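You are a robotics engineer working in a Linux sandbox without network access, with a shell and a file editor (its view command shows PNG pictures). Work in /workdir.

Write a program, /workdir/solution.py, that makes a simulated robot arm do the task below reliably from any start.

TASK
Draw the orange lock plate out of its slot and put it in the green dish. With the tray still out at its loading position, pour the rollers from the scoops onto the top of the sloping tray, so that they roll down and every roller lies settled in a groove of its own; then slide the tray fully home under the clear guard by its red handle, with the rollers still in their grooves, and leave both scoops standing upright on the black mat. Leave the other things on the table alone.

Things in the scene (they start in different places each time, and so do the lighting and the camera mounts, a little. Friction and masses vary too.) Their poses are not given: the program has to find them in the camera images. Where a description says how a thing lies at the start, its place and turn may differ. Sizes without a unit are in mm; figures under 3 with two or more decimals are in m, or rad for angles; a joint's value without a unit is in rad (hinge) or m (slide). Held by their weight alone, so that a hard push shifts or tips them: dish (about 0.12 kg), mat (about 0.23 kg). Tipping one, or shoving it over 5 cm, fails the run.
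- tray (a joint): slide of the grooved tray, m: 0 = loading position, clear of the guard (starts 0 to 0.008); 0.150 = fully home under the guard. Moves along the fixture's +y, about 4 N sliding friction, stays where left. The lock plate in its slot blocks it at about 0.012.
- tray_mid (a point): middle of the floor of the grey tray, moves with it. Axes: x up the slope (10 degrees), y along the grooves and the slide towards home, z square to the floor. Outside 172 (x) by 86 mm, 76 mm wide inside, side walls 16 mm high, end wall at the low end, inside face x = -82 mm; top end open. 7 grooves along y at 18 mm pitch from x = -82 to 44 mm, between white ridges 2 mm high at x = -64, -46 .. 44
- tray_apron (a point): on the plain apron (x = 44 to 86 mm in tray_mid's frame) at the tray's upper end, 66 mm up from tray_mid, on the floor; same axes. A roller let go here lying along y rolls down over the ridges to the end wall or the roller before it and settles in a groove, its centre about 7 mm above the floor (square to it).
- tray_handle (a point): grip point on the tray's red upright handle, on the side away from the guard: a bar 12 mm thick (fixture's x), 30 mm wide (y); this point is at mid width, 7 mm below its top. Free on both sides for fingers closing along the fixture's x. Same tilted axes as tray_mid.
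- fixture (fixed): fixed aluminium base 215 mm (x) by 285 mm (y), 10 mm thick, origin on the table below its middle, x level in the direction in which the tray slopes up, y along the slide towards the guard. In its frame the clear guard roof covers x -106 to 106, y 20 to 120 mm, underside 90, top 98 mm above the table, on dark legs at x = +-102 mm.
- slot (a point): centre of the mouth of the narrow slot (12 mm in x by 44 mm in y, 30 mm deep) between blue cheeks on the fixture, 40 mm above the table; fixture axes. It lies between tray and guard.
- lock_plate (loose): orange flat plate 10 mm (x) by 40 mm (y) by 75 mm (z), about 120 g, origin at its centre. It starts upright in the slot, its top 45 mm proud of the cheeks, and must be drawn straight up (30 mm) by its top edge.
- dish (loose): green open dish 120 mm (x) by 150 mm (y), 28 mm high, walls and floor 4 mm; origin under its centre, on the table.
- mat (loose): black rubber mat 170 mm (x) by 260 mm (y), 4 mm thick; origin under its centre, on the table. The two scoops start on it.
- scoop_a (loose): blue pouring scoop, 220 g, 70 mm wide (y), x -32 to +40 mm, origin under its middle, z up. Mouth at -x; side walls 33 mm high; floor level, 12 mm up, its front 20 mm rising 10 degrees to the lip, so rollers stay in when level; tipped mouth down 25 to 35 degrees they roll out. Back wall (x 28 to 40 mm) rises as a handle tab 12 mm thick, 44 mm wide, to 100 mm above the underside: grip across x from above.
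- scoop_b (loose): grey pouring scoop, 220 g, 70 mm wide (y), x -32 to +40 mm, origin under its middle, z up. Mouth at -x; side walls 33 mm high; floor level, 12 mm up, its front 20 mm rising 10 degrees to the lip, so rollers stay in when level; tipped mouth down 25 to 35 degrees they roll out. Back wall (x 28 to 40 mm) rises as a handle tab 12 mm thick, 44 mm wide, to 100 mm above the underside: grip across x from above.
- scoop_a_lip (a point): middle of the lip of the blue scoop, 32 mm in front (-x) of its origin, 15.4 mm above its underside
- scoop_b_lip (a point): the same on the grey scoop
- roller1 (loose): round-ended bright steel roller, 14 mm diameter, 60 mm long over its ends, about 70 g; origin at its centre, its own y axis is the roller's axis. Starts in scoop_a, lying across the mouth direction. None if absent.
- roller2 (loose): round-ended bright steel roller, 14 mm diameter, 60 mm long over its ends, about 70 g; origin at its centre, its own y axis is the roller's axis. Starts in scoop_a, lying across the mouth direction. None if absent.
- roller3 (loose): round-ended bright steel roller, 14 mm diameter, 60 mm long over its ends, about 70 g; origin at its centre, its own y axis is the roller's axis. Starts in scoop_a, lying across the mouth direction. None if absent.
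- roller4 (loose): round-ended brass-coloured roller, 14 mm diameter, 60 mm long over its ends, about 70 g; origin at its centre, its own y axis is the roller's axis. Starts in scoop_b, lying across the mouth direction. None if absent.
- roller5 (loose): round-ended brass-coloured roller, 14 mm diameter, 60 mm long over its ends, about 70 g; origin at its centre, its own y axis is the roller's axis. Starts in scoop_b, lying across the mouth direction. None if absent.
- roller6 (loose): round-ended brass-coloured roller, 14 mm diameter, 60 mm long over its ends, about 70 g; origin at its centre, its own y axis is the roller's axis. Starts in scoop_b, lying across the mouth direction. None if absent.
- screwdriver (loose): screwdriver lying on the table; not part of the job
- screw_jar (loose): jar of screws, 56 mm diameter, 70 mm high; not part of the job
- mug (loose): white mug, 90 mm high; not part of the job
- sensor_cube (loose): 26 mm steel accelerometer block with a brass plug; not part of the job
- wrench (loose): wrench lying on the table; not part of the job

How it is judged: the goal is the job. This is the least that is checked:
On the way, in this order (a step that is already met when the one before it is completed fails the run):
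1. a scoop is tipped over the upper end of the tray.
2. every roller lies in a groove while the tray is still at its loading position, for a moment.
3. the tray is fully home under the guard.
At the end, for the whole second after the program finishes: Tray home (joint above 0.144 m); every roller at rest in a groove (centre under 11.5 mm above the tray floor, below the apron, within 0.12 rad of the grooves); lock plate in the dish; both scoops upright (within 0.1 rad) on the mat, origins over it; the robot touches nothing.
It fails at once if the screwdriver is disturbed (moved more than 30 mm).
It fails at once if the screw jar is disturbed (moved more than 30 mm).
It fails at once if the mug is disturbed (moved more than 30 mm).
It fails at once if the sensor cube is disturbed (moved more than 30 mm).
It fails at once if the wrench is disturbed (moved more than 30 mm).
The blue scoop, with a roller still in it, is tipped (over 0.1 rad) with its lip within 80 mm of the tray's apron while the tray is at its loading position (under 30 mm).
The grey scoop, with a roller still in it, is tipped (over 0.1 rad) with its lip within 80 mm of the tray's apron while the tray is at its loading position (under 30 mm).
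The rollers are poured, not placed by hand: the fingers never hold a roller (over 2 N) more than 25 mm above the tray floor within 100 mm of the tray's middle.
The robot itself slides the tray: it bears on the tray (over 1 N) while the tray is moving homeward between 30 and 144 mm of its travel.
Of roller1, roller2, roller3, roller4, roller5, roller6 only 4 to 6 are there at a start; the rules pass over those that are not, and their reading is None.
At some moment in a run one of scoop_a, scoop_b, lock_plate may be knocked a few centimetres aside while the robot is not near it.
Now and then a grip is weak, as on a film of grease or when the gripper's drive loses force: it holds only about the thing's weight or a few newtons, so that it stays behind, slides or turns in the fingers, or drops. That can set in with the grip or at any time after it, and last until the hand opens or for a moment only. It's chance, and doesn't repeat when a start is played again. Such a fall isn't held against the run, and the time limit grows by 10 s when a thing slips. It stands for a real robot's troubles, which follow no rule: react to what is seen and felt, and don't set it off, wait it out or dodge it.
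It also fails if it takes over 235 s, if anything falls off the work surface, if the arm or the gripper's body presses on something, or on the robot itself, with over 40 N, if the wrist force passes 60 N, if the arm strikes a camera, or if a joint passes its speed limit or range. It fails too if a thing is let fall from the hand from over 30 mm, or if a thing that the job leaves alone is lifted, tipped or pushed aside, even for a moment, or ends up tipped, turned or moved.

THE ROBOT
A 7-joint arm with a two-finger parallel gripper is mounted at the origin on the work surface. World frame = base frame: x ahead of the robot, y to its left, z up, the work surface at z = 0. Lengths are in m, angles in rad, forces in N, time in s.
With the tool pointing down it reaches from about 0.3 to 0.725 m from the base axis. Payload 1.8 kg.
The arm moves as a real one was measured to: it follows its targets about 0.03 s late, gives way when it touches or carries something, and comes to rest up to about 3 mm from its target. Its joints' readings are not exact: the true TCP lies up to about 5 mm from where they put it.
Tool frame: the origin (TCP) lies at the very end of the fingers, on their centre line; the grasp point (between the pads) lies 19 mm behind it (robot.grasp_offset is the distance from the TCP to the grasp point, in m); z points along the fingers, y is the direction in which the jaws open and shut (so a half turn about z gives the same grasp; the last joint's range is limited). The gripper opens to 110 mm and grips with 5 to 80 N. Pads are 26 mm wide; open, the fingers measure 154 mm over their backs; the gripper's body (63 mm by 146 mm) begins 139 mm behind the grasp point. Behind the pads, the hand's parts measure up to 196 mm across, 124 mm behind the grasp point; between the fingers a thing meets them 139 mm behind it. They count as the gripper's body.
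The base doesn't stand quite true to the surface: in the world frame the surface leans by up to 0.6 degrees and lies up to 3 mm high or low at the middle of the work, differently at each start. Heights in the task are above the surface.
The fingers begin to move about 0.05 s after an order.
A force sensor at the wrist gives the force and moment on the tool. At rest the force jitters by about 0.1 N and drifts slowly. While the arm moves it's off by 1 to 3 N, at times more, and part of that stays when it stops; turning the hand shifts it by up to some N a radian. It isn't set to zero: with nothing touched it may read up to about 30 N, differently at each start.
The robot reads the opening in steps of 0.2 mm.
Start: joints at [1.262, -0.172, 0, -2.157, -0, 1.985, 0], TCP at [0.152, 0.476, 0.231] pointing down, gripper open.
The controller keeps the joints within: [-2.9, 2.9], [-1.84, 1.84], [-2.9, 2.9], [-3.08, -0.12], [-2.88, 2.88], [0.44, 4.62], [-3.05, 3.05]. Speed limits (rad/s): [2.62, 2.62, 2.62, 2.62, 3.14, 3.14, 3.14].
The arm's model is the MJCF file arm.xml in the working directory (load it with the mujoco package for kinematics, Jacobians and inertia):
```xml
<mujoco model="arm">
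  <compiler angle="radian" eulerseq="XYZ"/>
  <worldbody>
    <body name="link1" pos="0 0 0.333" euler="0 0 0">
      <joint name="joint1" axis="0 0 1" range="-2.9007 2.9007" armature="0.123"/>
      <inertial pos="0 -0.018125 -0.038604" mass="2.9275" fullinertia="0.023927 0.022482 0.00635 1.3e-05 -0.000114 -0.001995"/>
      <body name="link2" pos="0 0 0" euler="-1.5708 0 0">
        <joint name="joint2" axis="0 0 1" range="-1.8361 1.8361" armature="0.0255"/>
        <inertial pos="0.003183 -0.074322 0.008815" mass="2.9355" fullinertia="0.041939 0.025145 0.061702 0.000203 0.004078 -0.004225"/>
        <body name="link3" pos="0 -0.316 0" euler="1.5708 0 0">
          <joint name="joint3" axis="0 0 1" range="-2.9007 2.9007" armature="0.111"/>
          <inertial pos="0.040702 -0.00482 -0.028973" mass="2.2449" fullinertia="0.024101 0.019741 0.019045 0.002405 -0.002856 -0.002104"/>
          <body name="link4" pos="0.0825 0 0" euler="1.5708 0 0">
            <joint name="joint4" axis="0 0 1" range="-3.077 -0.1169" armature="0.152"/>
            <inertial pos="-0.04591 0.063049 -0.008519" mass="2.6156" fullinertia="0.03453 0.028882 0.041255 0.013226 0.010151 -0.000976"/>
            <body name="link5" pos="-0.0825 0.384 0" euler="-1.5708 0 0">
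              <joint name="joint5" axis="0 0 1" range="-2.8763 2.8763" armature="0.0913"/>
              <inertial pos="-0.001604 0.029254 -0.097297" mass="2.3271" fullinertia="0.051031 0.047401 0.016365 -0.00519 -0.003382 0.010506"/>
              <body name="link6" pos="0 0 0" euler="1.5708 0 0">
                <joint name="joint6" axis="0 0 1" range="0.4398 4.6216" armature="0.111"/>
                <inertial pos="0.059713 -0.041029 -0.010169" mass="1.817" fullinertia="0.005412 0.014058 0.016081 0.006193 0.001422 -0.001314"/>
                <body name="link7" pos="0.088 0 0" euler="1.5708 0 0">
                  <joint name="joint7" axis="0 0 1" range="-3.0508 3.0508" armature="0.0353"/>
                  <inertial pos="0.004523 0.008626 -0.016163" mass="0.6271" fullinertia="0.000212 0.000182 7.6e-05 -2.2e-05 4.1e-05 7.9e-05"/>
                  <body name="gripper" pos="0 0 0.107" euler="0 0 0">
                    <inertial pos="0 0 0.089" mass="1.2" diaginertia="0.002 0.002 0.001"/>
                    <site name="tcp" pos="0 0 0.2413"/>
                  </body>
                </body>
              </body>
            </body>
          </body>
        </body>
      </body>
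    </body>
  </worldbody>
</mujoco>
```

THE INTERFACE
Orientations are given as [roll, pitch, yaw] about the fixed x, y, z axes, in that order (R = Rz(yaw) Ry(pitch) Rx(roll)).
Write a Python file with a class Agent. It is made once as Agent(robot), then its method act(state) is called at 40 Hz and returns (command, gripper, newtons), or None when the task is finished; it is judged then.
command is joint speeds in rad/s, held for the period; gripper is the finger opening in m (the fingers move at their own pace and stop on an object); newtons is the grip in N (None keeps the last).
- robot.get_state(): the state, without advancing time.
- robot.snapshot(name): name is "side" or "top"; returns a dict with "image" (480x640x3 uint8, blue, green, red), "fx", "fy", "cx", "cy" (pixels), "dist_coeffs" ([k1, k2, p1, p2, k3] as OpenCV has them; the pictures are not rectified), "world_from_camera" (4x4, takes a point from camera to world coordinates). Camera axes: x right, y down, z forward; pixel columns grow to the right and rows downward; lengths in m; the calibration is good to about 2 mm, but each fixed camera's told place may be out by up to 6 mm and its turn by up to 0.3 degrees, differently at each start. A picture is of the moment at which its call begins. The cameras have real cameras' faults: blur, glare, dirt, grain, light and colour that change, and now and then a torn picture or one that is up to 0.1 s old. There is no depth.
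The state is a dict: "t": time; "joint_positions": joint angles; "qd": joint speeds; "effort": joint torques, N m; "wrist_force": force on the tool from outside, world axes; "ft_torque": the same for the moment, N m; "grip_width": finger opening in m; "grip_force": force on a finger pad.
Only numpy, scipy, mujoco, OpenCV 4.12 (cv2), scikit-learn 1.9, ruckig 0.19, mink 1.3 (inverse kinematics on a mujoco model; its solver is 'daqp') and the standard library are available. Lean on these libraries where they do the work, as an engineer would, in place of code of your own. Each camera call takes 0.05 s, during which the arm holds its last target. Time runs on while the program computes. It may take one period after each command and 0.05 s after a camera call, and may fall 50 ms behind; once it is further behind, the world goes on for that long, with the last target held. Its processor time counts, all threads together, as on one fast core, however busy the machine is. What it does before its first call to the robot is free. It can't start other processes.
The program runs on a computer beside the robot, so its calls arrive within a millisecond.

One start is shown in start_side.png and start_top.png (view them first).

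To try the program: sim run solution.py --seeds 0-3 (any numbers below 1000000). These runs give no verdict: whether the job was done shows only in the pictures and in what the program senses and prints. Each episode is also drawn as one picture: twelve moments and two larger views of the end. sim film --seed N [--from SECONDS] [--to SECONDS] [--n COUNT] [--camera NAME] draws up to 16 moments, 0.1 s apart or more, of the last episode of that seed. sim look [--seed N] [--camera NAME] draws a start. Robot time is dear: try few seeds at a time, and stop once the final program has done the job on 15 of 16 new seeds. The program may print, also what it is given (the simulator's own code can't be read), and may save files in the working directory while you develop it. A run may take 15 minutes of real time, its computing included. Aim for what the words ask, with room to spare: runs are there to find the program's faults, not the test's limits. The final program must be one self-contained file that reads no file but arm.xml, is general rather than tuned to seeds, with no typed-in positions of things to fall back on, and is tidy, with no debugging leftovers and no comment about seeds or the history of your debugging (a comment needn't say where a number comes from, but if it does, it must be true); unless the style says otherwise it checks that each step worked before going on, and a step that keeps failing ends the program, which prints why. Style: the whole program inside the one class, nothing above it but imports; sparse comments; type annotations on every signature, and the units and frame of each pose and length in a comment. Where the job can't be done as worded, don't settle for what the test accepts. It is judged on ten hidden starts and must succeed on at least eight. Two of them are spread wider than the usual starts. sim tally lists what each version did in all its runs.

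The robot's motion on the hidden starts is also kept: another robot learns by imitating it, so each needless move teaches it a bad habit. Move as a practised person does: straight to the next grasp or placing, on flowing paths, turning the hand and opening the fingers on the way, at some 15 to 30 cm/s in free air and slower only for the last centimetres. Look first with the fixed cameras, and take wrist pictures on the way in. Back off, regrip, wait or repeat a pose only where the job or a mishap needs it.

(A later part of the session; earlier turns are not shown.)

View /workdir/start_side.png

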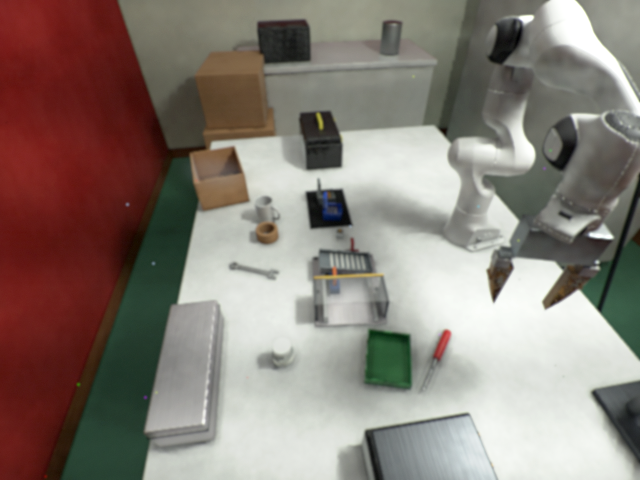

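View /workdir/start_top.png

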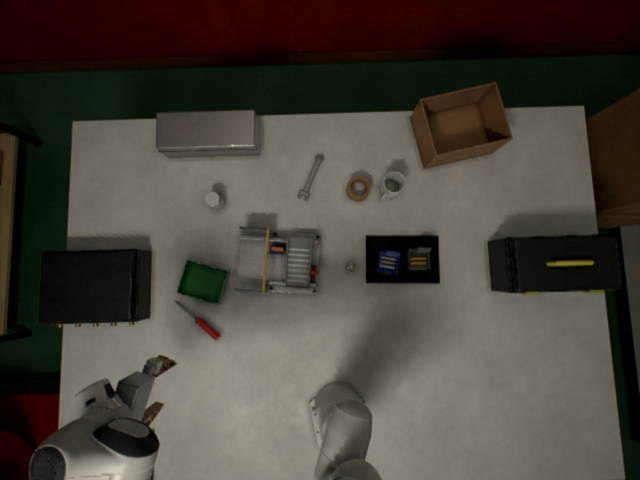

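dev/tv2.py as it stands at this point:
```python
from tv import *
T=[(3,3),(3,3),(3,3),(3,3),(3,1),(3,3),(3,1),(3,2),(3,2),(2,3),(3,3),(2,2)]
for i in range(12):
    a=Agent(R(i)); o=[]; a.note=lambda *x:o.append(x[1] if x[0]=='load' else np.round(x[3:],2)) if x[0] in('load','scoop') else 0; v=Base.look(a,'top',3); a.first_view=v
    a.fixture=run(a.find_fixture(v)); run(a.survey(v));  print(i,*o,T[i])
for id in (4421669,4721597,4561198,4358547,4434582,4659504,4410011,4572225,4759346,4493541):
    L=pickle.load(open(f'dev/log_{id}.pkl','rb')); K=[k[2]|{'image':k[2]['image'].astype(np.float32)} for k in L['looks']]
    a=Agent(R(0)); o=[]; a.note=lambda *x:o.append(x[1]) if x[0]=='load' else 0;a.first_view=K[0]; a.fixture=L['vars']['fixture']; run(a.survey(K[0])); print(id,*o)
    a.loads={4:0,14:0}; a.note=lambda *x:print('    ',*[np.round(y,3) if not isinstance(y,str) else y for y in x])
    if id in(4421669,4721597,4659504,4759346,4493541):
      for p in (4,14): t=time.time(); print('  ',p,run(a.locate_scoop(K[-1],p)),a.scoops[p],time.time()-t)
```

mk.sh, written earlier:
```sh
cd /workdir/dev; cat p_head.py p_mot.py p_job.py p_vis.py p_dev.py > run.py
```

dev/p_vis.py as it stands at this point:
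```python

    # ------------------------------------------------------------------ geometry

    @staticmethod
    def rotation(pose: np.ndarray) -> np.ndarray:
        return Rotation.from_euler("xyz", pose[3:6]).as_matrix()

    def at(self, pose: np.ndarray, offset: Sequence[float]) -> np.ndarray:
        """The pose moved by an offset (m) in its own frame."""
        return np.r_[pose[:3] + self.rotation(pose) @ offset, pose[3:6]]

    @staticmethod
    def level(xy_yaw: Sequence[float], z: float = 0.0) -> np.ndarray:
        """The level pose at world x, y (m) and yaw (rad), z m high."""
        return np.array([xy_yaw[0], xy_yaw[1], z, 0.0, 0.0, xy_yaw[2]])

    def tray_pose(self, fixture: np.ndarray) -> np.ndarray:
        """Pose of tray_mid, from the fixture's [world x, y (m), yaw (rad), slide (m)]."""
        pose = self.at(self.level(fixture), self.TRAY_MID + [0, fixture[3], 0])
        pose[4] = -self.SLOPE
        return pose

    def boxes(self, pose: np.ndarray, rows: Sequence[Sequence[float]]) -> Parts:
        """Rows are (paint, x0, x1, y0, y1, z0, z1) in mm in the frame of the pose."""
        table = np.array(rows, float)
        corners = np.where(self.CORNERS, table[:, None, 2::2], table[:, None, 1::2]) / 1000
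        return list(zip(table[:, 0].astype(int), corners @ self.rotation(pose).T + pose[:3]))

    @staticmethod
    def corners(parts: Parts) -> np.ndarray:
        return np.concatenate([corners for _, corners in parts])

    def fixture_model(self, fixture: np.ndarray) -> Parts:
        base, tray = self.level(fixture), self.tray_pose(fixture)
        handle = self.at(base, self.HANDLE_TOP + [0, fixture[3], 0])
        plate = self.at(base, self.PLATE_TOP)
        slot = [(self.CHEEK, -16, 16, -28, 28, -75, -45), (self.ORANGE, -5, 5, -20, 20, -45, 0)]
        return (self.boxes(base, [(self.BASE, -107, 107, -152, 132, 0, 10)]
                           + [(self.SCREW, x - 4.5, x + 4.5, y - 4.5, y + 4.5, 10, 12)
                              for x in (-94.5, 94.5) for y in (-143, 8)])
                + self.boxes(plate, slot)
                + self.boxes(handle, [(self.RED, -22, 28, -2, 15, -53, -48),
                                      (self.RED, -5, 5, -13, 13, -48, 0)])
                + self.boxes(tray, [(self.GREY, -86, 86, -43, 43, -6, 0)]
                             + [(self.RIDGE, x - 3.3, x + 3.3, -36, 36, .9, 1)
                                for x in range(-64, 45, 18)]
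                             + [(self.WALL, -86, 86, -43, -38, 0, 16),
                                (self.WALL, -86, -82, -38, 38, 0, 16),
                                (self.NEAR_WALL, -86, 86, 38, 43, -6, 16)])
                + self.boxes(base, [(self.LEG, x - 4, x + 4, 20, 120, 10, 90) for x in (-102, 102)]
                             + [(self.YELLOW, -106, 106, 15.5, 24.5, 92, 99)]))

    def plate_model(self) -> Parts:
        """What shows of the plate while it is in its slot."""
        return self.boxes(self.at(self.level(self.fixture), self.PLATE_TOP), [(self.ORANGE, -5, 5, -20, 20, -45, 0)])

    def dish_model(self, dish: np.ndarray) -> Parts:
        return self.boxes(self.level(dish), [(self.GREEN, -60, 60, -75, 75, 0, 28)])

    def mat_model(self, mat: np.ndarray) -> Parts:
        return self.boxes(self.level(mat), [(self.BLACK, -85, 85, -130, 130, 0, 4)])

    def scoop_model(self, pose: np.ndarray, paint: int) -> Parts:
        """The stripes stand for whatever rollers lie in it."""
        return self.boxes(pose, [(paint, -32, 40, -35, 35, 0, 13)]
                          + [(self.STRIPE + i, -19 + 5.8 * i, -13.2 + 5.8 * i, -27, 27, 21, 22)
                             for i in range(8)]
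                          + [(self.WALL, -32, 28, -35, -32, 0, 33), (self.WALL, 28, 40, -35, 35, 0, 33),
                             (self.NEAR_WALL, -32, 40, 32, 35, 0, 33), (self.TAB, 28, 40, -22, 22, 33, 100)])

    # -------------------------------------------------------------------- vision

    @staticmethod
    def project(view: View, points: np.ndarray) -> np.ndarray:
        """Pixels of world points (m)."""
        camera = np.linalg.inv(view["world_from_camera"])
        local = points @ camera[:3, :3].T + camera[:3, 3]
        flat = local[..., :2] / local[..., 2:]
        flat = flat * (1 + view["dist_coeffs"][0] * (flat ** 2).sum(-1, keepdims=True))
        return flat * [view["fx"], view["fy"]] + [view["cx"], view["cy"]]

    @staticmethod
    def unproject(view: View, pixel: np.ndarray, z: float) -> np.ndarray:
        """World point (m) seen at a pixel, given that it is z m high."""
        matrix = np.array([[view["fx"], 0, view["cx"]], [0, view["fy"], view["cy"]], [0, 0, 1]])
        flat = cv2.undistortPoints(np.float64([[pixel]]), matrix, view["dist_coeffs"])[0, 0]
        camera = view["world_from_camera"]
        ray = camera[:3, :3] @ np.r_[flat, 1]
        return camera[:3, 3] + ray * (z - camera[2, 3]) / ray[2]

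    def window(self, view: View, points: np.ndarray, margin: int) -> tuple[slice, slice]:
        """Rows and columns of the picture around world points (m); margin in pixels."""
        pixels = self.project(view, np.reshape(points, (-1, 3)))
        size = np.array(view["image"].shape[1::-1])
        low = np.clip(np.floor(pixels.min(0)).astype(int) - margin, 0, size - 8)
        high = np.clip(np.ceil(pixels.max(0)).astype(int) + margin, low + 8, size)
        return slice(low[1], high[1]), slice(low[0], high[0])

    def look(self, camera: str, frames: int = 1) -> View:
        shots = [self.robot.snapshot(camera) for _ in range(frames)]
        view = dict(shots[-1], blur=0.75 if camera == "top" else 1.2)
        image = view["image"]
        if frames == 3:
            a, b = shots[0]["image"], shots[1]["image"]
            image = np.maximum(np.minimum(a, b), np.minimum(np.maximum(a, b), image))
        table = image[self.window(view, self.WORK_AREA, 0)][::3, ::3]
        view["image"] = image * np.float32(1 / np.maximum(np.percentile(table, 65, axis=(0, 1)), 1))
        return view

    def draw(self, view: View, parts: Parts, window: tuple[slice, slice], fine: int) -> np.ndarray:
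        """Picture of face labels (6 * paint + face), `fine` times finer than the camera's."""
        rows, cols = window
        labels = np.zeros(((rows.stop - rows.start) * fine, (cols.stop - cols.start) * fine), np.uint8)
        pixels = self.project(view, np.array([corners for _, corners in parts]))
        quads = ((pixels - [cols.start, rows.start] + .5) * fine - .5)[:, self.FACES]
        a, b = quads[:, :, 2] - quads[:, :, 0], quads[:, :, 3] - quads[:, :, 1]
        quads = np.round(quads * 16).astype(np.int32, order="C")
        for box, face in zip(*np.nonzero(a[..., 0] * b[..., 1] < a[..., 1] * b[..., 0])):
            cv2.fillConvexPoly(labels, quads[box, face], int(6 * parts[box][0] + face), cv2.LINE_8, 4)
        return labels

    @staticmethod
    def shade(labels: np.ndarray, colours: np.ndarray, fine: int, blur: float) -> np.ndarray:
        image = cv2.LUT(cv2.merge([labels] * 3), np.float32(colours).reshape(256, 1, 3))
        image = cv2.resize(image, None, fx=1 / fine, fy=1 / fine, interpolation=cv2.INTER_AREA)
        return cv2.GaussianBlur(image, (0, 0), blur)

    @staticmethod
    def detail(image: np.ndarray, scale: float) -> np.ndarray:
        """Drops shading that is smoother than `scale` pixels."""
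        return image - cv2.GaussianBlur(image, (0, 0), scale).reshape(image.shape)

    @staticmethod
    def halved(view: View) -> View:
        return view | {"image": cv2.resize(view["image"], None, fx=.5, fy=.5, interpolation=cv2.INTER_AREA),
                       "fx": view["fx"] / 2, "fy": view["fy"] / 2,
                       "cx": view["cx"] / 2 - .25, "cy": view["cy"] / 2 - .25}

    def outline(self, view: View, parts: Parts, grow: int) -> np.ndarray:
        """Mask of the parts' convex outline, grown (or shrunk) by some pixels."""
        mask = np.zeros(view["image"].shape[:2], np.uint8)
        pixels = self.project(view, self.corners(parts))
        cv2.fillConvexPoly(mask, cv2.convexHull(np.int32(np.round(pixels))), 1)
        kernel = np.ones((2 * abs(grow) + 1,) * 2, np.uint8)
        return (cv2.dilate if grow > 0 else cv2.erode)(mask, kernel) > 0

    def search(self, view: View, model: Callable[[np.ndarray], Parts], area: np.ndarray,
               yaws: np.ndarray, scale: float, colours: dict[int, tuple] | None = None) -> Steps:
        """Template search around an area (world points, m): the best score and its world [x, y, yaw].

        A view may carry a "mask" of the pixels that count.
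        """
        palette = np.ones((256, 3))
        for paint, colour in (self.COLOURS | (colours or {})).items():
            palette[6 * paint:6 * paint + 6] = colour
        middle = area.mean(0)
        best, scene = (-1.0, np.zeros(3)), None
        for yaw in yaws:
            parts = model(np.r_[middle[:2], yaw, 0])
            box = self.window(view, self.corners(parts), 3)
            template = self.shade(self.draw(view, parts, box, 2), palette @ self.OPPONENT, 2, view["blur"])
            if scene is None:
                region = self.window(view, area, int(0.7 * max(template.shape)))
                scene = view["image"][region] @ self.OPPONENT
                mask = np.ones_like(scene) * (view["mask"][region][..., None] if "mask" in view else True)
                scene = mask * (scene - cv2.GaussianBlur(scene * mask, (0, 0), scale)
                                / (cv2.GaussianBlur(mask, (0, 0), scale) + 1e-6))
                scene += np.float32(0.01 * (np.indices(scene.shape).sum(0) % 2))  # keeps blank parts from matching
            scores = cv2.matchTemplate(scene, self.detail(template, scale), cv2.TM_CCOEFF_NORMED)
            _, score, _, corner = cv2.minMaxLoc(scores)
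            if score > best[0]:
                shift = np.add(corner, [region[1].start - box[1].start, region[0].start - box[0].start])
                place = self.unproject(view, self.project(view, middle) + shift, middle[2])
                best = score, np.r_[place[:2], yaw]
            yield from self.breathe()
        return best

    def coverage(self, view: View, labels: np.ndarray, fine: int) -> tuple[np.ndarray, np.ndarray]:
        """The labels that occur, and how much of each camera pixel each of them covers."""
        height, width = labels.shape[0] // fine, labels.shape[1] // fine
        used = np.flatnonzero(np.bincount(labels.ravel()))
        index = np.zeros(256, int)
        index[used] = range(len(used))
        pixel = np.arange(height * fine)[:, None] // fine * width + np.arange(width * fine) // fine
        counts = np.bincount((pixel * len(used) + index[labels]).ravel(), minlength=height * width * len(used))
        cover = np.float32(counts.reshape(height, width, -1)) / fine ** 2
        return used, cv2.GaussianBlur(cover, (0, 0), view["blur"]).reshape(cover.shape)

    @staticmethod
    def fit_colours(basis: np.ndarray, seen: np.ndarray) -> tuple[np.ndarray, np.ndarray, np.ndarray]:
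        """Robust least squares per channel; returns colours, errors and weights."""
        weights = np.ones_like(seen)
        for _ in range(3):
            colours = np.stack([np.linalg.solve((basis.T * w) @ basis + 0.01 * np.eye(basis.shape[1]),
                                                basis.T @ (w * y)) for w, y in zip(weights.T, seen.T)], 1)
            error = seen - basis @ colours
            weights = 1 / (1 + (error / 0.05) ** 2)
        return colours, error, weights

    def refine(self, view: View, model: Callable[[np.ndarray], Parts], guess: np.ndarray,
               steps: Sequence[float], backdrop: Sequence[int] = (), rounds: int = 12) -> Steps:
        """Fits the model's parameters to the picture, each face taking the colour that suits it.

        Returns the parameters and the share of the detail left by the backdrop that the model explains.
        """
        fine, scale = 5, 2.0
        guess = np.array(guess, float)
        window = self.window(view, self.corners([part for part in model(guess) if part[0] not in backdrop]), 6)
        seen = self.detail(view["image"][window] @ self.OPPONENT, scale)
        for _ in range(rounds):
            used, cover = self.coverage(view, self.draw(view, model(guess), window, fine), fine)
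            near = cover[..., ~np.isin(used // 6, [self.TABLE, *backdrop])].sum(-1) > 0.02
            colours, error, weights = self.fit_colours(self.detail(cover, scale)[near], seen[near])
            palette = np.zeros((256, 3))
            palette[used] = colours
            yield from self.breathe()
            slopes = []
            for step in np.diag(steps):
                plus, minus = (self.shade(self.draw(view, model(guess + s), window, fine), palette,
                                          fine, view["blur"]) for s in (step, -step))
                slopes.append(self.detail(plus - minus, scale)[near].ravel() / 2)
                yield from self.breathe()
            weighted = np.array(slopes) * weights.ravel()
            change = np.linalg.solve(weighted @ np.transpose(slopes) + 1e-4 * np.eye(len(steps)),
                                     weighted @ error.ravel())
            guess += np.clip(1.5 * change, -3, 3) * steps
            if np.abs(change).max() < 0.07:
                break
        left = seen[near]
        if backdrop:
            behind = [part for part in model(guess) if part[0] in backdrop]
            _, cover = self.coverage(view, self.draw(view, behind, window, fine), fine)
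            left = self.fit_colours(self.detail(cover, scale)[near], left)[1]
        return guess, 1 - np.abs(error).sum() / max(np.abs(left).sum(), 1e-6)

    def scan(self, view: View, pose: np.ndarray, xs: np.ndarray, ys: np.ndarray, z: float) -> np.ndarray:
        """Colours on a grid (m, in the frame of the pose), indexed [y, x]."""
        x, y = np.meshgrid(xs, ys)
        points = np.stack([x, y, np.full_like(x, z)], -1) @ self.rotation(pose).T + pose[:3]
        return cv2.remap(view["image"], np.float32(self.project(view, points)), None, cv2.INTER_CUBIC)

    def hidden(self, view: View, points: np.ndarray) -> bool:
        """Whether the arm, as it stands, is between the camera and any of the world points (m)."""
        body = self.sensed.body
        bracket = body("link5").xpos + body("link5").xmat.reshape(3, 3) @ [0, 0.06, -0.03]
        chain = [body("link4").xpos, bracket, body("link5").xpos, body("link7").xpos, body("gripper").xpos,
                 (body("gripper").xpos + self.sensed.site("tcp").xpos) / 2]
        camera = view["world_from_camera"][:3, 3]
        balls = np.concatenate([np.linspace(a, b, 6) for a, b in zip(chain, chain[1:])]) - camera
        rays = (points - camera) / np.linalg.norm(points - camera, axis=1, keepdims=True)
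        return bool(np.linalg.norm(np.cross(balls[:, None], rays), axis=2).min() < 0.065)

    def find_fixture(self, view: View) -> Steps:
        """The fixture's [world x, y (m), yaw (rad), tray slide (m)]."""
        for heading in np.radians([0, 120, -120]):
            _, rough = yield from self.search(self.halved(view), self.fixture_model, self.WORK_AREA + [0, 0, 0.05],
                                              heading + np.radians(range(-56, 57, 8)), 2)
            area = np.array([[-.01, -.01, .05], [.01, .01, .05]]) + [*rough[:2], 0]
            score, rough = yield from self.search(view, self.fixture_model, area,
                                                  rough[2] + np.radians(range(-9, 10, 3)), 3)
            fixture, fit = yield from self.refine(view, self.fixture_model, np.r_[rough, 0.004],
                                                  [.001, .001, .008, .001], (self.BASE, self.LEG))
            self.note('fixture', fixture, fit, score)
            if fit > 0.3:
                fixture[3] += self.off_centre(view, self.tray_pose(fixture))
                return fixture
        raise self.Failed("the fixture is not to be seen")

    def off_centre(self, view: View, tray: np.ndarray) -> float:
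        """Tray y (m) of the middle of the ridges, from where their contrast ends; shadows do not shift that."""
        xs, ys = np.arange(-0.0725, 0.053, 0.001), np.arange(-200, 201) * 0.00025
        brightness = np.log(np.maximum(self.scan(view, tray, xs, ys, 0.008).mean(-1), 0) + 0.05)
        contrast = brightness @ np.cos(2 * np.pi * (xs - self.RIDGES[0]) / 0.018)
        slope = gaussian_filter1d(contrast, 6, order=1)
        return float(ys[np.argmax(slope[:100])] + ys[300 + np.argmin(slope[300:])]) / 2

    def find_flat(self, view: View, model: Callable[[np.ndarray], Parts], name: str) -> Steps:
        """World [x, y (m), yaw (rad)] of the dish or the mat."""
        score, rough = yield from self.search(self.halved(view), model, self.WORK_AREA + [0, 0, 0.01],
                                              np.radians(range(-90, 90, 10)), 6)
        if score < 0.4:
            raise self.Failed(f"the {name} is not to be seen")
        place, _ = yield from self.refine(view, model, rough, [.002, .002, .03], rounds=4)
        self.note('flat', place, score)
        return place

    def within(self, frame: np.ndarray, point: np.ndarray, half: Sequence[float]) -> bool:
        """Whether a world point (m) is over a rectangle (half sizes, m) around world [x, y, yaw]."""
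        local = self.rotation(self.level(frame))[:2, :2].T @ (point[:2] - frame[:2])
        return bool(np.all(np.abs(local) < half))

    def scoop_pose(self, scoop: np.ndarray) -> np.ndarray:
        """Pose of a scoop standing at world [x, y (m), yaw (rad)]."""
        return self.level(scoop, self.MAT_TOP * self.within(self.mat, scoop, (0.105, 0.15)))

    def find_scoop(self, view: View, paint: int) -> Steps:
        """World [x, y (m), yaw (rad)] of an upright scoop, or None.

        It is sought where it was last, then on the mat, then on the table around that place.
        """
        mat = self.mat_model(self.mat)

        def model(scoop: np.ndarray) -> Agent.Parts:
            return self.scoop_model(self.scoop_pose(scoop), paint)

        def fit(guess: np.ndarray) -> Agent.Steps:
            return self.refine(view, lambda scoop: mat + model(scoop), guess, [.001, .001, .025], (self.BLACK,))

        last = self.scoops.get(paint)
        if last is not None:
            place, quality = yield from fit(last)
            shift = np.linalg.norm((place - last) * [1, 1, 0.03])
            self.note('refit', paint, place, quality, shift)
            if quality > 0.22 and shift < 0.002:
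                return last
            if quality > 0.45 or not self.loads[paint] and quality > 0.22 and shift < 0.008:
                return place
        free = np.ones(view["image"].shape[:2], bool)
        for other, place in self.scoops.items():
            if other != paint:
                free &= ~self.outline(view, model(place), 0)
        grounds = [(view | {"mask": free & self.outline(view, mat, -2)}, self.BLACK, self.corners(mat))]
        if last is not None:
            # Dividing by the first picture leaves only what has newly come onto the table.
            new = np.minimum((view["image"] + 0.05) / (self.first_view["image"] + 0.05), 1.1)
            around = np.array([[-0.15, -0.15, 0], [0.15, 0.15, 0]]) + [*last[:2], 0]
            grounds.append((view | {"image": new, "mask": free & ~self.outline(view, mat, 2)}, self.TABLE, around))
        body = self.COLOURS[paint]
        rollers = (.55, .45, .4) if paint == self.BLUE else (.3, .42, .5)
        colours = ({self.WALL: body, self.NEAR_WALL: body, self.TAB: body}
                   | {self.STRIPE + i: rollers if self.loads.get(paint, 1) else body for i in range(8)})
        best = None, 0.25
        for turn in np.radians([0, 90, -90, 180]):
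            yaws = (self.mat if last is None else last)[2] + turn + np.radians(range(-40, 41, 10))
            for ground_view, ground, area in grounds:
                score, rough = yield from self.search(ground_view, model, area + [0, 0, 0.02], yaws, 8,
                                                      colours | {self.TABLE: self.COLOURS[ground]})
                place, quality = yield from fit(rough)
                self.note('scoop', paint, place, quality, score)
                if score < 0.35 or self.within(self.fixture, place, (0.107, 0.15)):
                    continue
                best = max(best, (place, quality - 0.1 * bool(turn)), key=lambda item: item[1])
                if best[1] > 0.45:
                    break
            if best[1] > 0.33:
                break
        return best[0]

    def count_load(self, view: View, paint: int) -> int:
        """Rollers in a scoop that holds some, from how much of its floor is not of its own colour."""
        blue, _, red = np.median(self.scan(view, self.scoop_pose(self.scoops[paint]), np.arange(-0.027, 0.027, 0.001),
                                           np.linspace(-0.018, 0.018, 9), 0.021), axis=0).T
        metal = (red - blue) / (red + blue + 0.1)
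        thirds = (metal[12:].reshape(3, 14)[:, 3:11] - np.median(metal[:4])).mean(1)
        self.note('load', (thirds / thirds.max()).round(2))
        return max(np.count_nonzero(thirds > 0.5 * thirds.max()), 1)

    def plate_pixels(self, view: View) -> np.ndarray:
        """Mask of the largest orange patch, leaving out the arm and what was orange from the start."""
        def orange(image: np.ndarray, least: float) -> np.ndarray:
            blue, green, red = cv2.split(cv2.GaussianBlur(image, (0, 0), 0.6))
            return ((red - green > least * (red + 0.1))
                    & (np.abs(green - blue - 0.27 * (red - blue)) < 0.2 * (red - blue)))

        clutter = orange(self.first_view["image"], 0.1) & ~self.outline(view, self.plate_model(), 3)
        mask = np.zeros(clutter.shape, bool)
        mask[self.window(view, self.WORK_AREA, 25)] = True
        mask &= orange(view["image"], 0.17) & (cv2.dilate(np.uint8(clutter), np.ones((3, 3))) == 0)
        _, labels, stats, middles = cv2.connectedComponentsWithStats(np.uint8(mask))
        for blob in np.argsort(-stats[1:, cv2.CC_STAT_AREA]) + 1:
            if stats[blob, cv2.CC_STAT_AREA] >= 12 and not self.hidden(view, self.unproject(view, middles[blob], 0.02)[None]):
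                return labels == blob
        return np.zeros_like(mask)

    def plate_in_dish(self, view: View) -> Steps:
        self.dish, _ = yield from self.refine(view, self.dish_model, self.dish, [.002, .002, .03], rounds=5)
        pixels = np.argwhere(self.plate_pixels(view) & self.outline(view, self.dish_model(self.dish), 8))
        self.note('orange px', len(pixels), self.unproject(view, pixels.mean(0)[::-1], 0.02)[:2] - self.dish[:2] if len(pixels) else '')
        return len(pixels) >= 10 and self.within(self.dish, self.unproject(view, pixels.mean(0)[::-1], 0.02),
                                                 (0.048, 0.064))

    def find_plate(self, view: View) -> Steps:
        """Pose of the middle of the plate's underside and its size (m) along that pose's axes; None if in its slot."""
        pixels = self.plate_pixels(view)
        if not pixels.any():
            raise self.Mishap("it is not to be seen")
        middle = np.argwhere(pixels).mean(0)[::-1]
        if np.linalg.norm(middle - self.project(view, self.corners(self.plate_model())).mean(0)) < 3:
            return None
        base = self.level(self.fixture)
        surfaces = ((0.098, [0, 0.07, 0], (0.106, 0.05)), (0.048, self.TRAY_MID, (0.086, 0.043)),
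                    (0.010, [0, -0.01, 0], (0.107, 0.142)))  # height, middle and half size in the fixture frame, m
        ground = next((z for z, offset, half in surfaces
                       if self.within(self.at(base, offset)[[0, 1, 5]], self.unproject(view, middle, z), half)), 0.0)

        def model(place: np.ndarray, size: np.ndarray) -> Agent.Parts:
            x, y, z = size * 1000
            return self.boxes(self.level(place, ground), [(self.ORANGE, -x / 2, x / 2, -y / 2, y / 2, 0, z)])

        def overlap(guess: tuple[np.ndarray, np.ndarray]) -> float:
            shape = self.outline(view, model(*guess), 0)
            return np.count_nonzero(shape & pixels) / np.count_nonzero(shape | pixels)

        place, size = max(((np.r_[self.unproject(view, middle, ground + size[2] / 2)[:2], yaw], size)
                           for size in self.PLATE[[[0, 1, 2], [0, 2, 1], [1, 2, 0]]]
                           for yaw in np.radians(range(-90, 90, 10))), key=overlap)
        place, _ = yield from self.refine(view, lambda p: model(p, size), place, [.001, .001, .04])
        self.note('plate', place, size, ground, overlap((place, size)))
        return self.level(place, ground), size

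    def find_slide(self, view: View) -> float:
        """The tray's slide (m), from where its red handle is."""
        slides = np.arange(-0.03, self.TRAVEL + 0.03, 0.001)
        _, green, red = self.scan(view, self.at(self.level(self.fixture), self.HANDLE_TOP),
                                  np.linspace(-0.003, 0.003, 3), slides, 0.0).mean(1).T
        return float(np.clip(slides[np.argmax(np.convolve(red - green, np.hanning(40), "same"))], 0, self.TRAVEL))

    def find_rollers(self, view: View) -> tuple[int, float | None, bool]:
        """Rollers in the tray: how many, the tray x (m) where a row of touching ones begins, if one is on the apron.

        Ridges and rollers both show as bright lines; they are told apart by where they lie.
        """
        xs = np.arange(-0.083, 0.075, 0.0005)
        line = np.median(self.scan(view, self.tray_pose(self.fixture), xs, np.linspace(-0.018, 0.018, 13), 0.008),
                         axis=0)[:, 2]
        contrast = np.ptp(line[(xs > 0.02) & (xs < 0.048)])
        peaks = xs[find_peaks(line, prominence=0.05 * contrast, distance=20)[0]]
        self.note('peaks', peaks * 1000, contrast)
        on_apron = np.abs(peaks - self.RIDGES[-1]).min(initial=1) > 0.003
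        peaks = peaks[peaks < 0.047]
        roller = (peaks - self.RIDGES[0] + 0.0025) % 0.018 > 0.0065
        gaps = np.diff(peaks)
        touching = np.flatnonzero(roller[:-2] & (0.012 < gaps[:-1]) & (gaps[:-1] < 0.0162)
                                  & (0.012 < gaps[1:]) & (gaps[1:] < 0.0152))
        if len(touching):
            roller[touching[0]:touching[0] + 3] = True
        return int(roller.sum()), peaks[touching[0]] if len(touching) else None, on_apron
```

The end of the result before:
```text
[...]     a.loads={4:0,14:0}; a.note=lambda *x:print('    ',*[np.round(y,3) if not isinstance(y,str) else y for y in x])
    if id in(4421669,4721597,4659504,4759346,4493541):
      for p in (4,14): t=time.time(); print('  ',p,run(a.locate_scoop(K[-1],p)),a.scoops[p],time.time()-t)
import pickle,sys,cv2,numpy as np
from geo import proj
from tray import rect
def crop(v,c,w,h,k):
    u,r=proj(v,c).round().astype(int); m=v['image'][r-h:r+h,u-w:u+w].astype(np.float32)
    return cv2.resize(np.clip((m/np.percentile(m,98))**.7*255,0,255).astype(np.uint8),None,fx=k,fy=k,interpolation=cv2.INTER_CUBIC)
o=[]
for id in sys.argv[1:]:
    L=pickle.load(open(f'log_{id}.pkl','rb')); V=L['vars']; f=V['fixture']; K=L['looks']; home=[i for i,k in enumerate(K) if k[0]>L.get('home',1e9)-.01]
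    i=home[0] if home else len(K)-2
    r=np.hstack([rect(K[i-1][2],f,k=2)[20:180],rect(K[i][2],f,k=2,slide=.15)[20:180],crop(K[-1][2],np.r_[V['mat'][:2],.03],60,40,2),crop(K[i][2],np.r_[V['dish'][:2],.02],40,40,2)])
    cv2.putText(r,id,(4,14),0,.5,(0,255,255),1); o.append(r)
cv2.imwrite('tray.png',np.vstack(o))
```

```bash
cd /workdir/dev; tail -n 32 p_mot.py; sed -n 1,85p p_job.py; grep -n "def find_fixture" -A 14 p_vis.py; cat ed.py
```

```text

    def take(self, grasp: np.ndarray, width: float, newtons: float, clearance: float) -> Steps:
        """Comes in from `clearance` m above a TCP pose and grips a thing `width` m thick."""
        if np.linalg.norm(grasp[:2]) > 0.76:
            raise self.Mishap("it is out of reach")
        self.go(self.at(grasp, [0, 0, clearance]), 0.3, 0.45)
        self.go(grasp, 0.15, 0.45)
        self.opening = width + 0.038
        if (yield from self.feel(self.DOWN, 9, 0.9)):
            raise self.Mishap("a finger landed on something")
        yield from self.grip(width, newtons)

    def open_fingers(self, gap: float) -> Steps:
        """Opens the fingers by `gap` m and returns once they are clear of the thing."""
        self.held, self.opening = 0.0, min(self.state["grip_width"] + gap, 0.11)
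        clear = min(self.state["grip_width"] + 0.012, self.opening - 0.002)
        for _ in range(40):
            yield
            if self.state["grip_width"] > clear:
                break

    def release(self, gap: float = 0.038) -> Steps:
        yield from self.open_fingers(gap)
        yield from self.arrive()
        self.trimming = True
        self.set_tip(np.zeros(3))

    def stand_aside(self, y: float) -> Steps:
        """Takes the hand to world y (m), out of the top camera's way, and returns a picture."""
        self.go(np.array([0.45, y, 0.17, 0, 0, 0]), 0.3, 0.4)
        yield from self.arrive()
        return self.look("top", 3)

    # ----------------------------------------------------------------------- job

    def job(self) -> Steps:
        self.first_view = self.look("top", 3)
        self.fixture = yield from self.find_fixture(self.first_view)
        self.background = self.survey(self.first_view)
        yield from self.attempt("Lock plate", self.move_plate)
        yield from self.thought_through()
        self.rollers = sum(self.loads.values())
        for paint in sorted(self.loads, key=lambda p: self.distances[p]):
            yield from self.attempt("Scoop", lambda again: self.empty_scoop(paint, again))
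        yield from self.attempt("Rollers", self.settle_rollers)
        yield from self.attempt("Tray", self.slide_tray)
        yield from self.check_result()

    def attempt(self, name: str, step: Callable[[bool], Steps]) -> Steps:
        """Runs a step, telling it whether an earlier try went wrong."""
        for tries in range(5):
            try:
                if tries:
                    self.brake()
                    yield from self.release(max(0.05 - self.state["grip_width"], 0.012))
                    self.go(self.raised(self.goal(), max(self.goal()[2], 0.15)), 0.2)
                return (yield from step(tries > 0))
            except self.Mishap as trouble:
                reason = f"{name}: {trouble}"
                print(f"{reason}.")
        raise self.Failed(f"{reason}, and trying again does not help")

    def survey(self, view: View) -> Steps:
        self.dish = yield from self.find_flat(view, self.dish_model, "dish")
        self.mat = yield from self.find_flat(view, self.mat_model, "mat")
        self.distances = {}  # from each scoop to the fixture, m
        for paint in (self.BLUE, self.GREY):
            if not (yield from self.locate_scoop(view, paint)):
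                raise self.Failed("a scoop is not to be seen on the mat")
            self.loads[paint] = self.count_load(view, paint)
            self.distances[paint] = np.linalg.norm(self.scoops[paint][:2] - self.fixture[:2])
        self.note('loads', self.loads)

    def locate_scoop(self, view: View, paint: int) -> Steps:
        """Updates the scoop's place; True if it was found."""
        place = yield from self.find_scoop(view, paint)
        if place is None:
            self.lost.add(paint)
        else:
            self.scoops[paint] = place
            self.lost.discard(paint)
        return place is not None

    def glance_at_scoops(self, but: int | None = None) -> None:
        """Starts a check, in the background, of whether the scoops in sight have been knocked aside."""
        def update(paints: list[int]) -> Agent.Steps:
            for paint in paints:
                yield from self.locate_scoop(view, paint)

        view = self.look("top")
        self.background = update([
            paint for paint, place in self.scoops.items() if paint != but
            and not self.hidden(view, self.corners(self.scoop_model(self.scoop_pose(place), paint)))])

    def move_plate(self, again: bool) -> Steps:
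        """Lays the plate in the dish, taking it from the slot or from wherever it has got to."""
        found = None
        if again:
            view = yield from self.stand_aside(self.fixture[1] - 0.35)
            yield from self.thought_through()
            if (yield from self.plate_in_dish(view)):
                self.glance_at_scoops()
                return
            found = yield from self.find_plate(view)
        slot = self.at(self.level(self.fixture), self.PLATE_TOP - [0, 0.002, self.PLATE[2]])
        plate, size = found or (slot, self.PLATE)
        depth = max(size[2] - 0.030, 0.002)  # of the underside below the TCP
        grasp = self.corrected(self.at(plate, [0, 0, depth]))
        if depth > 0.02:
            yield from self.take(grasp, size[0], 40, 0.09)
        else:
            self.opening = size[0] + 0.03
            self.go(self.raised(grasp, 0.15), 0.3, 0.45)
            if (yield from self.lower(grasp, 0.02, 0.008, 4)):
                self.go(self.at(self.hand(), [0, 0, 0.002]), 0.03)
                yield from self.arrive()
            yield from self.grip(size[0], 40)
253:    def find_fixture(self, view: View) -> Steps:
254-        """The fixture's [world x, y (m), yaw (rad), tray slide (m)]."""
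255-        for heading in np.radians([0, 120, -120]):
256-            _, rough = yield from self.search(self.halved(view), self.fixture_model, self.WORK_AREA + [0, 0, 0.05],
257-                                              heading + np.radians(range(-56, 57, 8)), 2)
258-            area = np.array([[-.01, -.01, .05], [.01, .01, .05]]) + [*rough[:2], 0]
259-            score, rough = yield from self.search(view, self.fixture_model, area,
260-                                                  rough[2] + np.radians(range(-9, 10, 3)), 3)
261-            fixture, fit = yield from self.refine(view, self.fixture_model, np.r_[rough, 0.004],
262-                                                  [.001, .001, .008, .001], (self.BASE, self.LEG))
263-            self.note('fixture', fixture, fit, score)
264-            if fit > 0.3:
265-                fixture[3] += self.off_centre(view, self.tray_pose(fixture))
266-                return fixture
267-        raise self.Failed("the fixture is not to be seen")
def edit(f,*pairs):
    s=open(f).read()
    for p in pairs:
        if len(p)==2:
            assert s.count(p[0])==1,(s.count(p[0]),p[0]); s=s.replace(*p)
        else:
            a=s.index(p[0]); b=s.index(p[1],a) if p[1] else len(s); s=s[:a]+p[2]+s[b:]
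    open(f,'w').write(s)
```

```bash
cd /workdir/dev; python - <<'E'
from ed import edit
edit('p_vis.py',
("""        last = self.scoops.get(paint)
        if last is not None:
            place, q""","""        best = None, 0.25
        last = self.scoops.get(paint)
        if last is not None:
            place, q"""),
("""            if quality > 0.45 or not self.loads[paint] and quality > 0.22 and shift < 0.008:
                return place
""","""            if quality > 0.45:
                return place
            if not self.loads[paint] and quality > 0.22 and shift < 0.008:
                best = place, quality
"""),
("""        best = None, 0.25
        for turn""","""        for turn"""),
("thirds > 0.5 *","thirds > 0.62 *"))
E
sh mk.sh; python tv2.py 2>&1 | tail -70
```

```text
0 [0.67 0.82] [0.98 1.   0.96] [0.66 0.82] [0.84 0.97 1.  ] (3, 3)
1 [0.61 0.84] [0.96 1.   0.9 ] [0.58 0.78] [0.81 0.91 1.  ] (3, 3)
2 [0.57 0.81] [0.97 1.   0.96] [0.54 0.75] [0.85 0.94 1.  ] (3, 3)
3 [0.61 0.8 ] [0.95 1.   0.98] [0.58 0.72] [0.81 0.92 1.  ] (3, 3)
4 [0.66 0.76] [0.96 1.   0.96] [0.67 0.6 ] [0.12 1.   0.56] (3, 1)
5 [0.65 0.79] [0.9  1.   0.94] [0.65 0.78] [0.84 0.98 1.  ] (3, 3)
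6 [0.59 0.76] [0.96 1.   0.96] [0.6  0.72] [0.13 1.   0.3 ] (3, 1)
7 [0.62 0.78] [1.   1.   0.83] [0.61 0.68] [0.68 0.47 1.  ] (3, 2)
8 [0.56 0.49] [0.98 1.   0.95] [0.54 0.57] [0.85 1.   0.48] (3, 2)
9 [0.59 0.77] [0.99 1.   0.07] [0.53 0.78] [0.88 1.   0.93] (2, 3)
10 [0.65 0.73] [0.95 1.   0.93] [0.68 0.8 ] [0.93 1.   0.99] (3, 3)
11 [0.66 0.75] [0.02 1.   0.94] [0.63 0.61] [0.09 1.   0.89] (2, 2)
4421669 [0.95 1.   0.94] [0.81 0.9  1.  ]
     refit 4 [ 0.458 -0.419 -0.045] 0.241 0.01
     scoop 4 [ 0.436 -0.424 -0.007] 0.478 0.611
   4 True [ 0.4356 -0.4237 -0.0067] 0.47244977951049805
     refit 14 [ 0.472 -0.322  0.022] 0.076 0.011
     scoop 14 [ 0.448 -0.311  0.156] 0.032 0.226
     scoop 14 [ 0.553 -0.29  -0.097] 0.436 0.549
   14 True [ 0.5527 -0.2903 -0.0972] 0.526892900466919
4721597 [0.95 1.   0.98] [ 1.   -0.03 -0.07]
     refit 4 [ 0.474 -0.106  0.164] 0.137 0.002
     scoop 4 [ 0.5   -0.102  0.191] 0.303 0.555
     scoop 4 [ 0.438 -0.013  0.028] -0.446 0.481
     scoop 4 [ 0.505 -0.105  1.767] 0.207 0.52
     scoop 4 [ 0.436 -0.019  1.573] -0.217 0.467
     scoop 4 [ 0.503 -0.099 -1.359] 0.214 0.415
     scoop 4 [ 0.439 -0.013 -1.568] -0.128 0.446
     scoop 4 [ 0.51  -0.104  3.343] 0.235 0.524
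     scoop 4 [ 0.442 -0.011  3.108] -0.068 0.463
   4 True [ 0.4996 -0.1017  0.1908] 1.592284917831421
     refit 14 [ 0.514 -0.215  0.001] 0.122 0.005
     scoop 14 [ 0.511 -0.175  0.083] 0.395 0.721
     scoop 14 [ 0.437 -0.016  0.259] -0.394 0.355
   14 True [ 0.5109 -0.1747  0.0833] 0.5307703018188477
4561198 [ 1.   -0.36  0.95] [0.08 0.97 1.  ]
4358547 [0.89 1.   0.97] [0.72 0.31 1.  ]
4434582 [0.99 1.   0.96] [0.8  0.98 1.  ]
4659504 [ 1.   -0.08  1.  ] [0.9  0.99 1.  ]
     refit 4 [ 0.533 -0.225 -0.021] 0.069 0.007
     scoop 4 [ 0.458 -0.209  0.117] 0.548 0.637
   4 True [ 0.4584 -0.2087  0.1169] 0.345242977142334
     refit 14 [ 0.529 -0.335  0.008] 0.603 0.004
   14 True [ 0.5288 -0.3347  0.0081] 0.06617140769958496
4410011 [0.02 0.99 1.  ] [0.87 0.99 1.  ]
4572225 [0.97 0.39 1.  ] [1.   0.99 0.92]
4759346 [0.94 1.   0.91] [0.94 1.   0.98]
     refit 4 [ 0.56  -0.241 -0.1  ] 0.245 0.005
     scoop 4 [ 0.599 -0.245 -0.101] 0.415 0.676
     scoop 4 [ 0.617 -0.257  0.044] 0.175 0.452
   4 True [ 0.5987 -0.2445 -0.1008] 0.9422836303710938
     refit 14 [ 0.564 -0.356 -0.088] 0.533 0.01
   14 True [ 0.5643 -0.3563 -0.0884] 0.10785484313964844
4493541 [0.98 1.   0.04] [0.95 1.   0.95]
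     refit 4 [ 0.589 -0.329 -0.027] 0.159 0.005
     scoop 4 [ 0.603 -0.324 -0.042] 0.348 0.726
     scoop 4 [ 0.499 -0.118  0.068] -0.419 0.337
   4 True [ 0.6031 -0.3239 -0.042 ] 0.4324162006378174
     refit 14 [ 0.589 -0.216 -0.028] 0.199 0.011
     scoop 14 [ 0.579 -0.204 -0.035] 0.41 0.795
     scoop 14 [ 0.596 -0.098  0.123] 0.039 0.475
   14 True [ 0.5791 -0.2044 -0.0348] 0.44100236892700195
```

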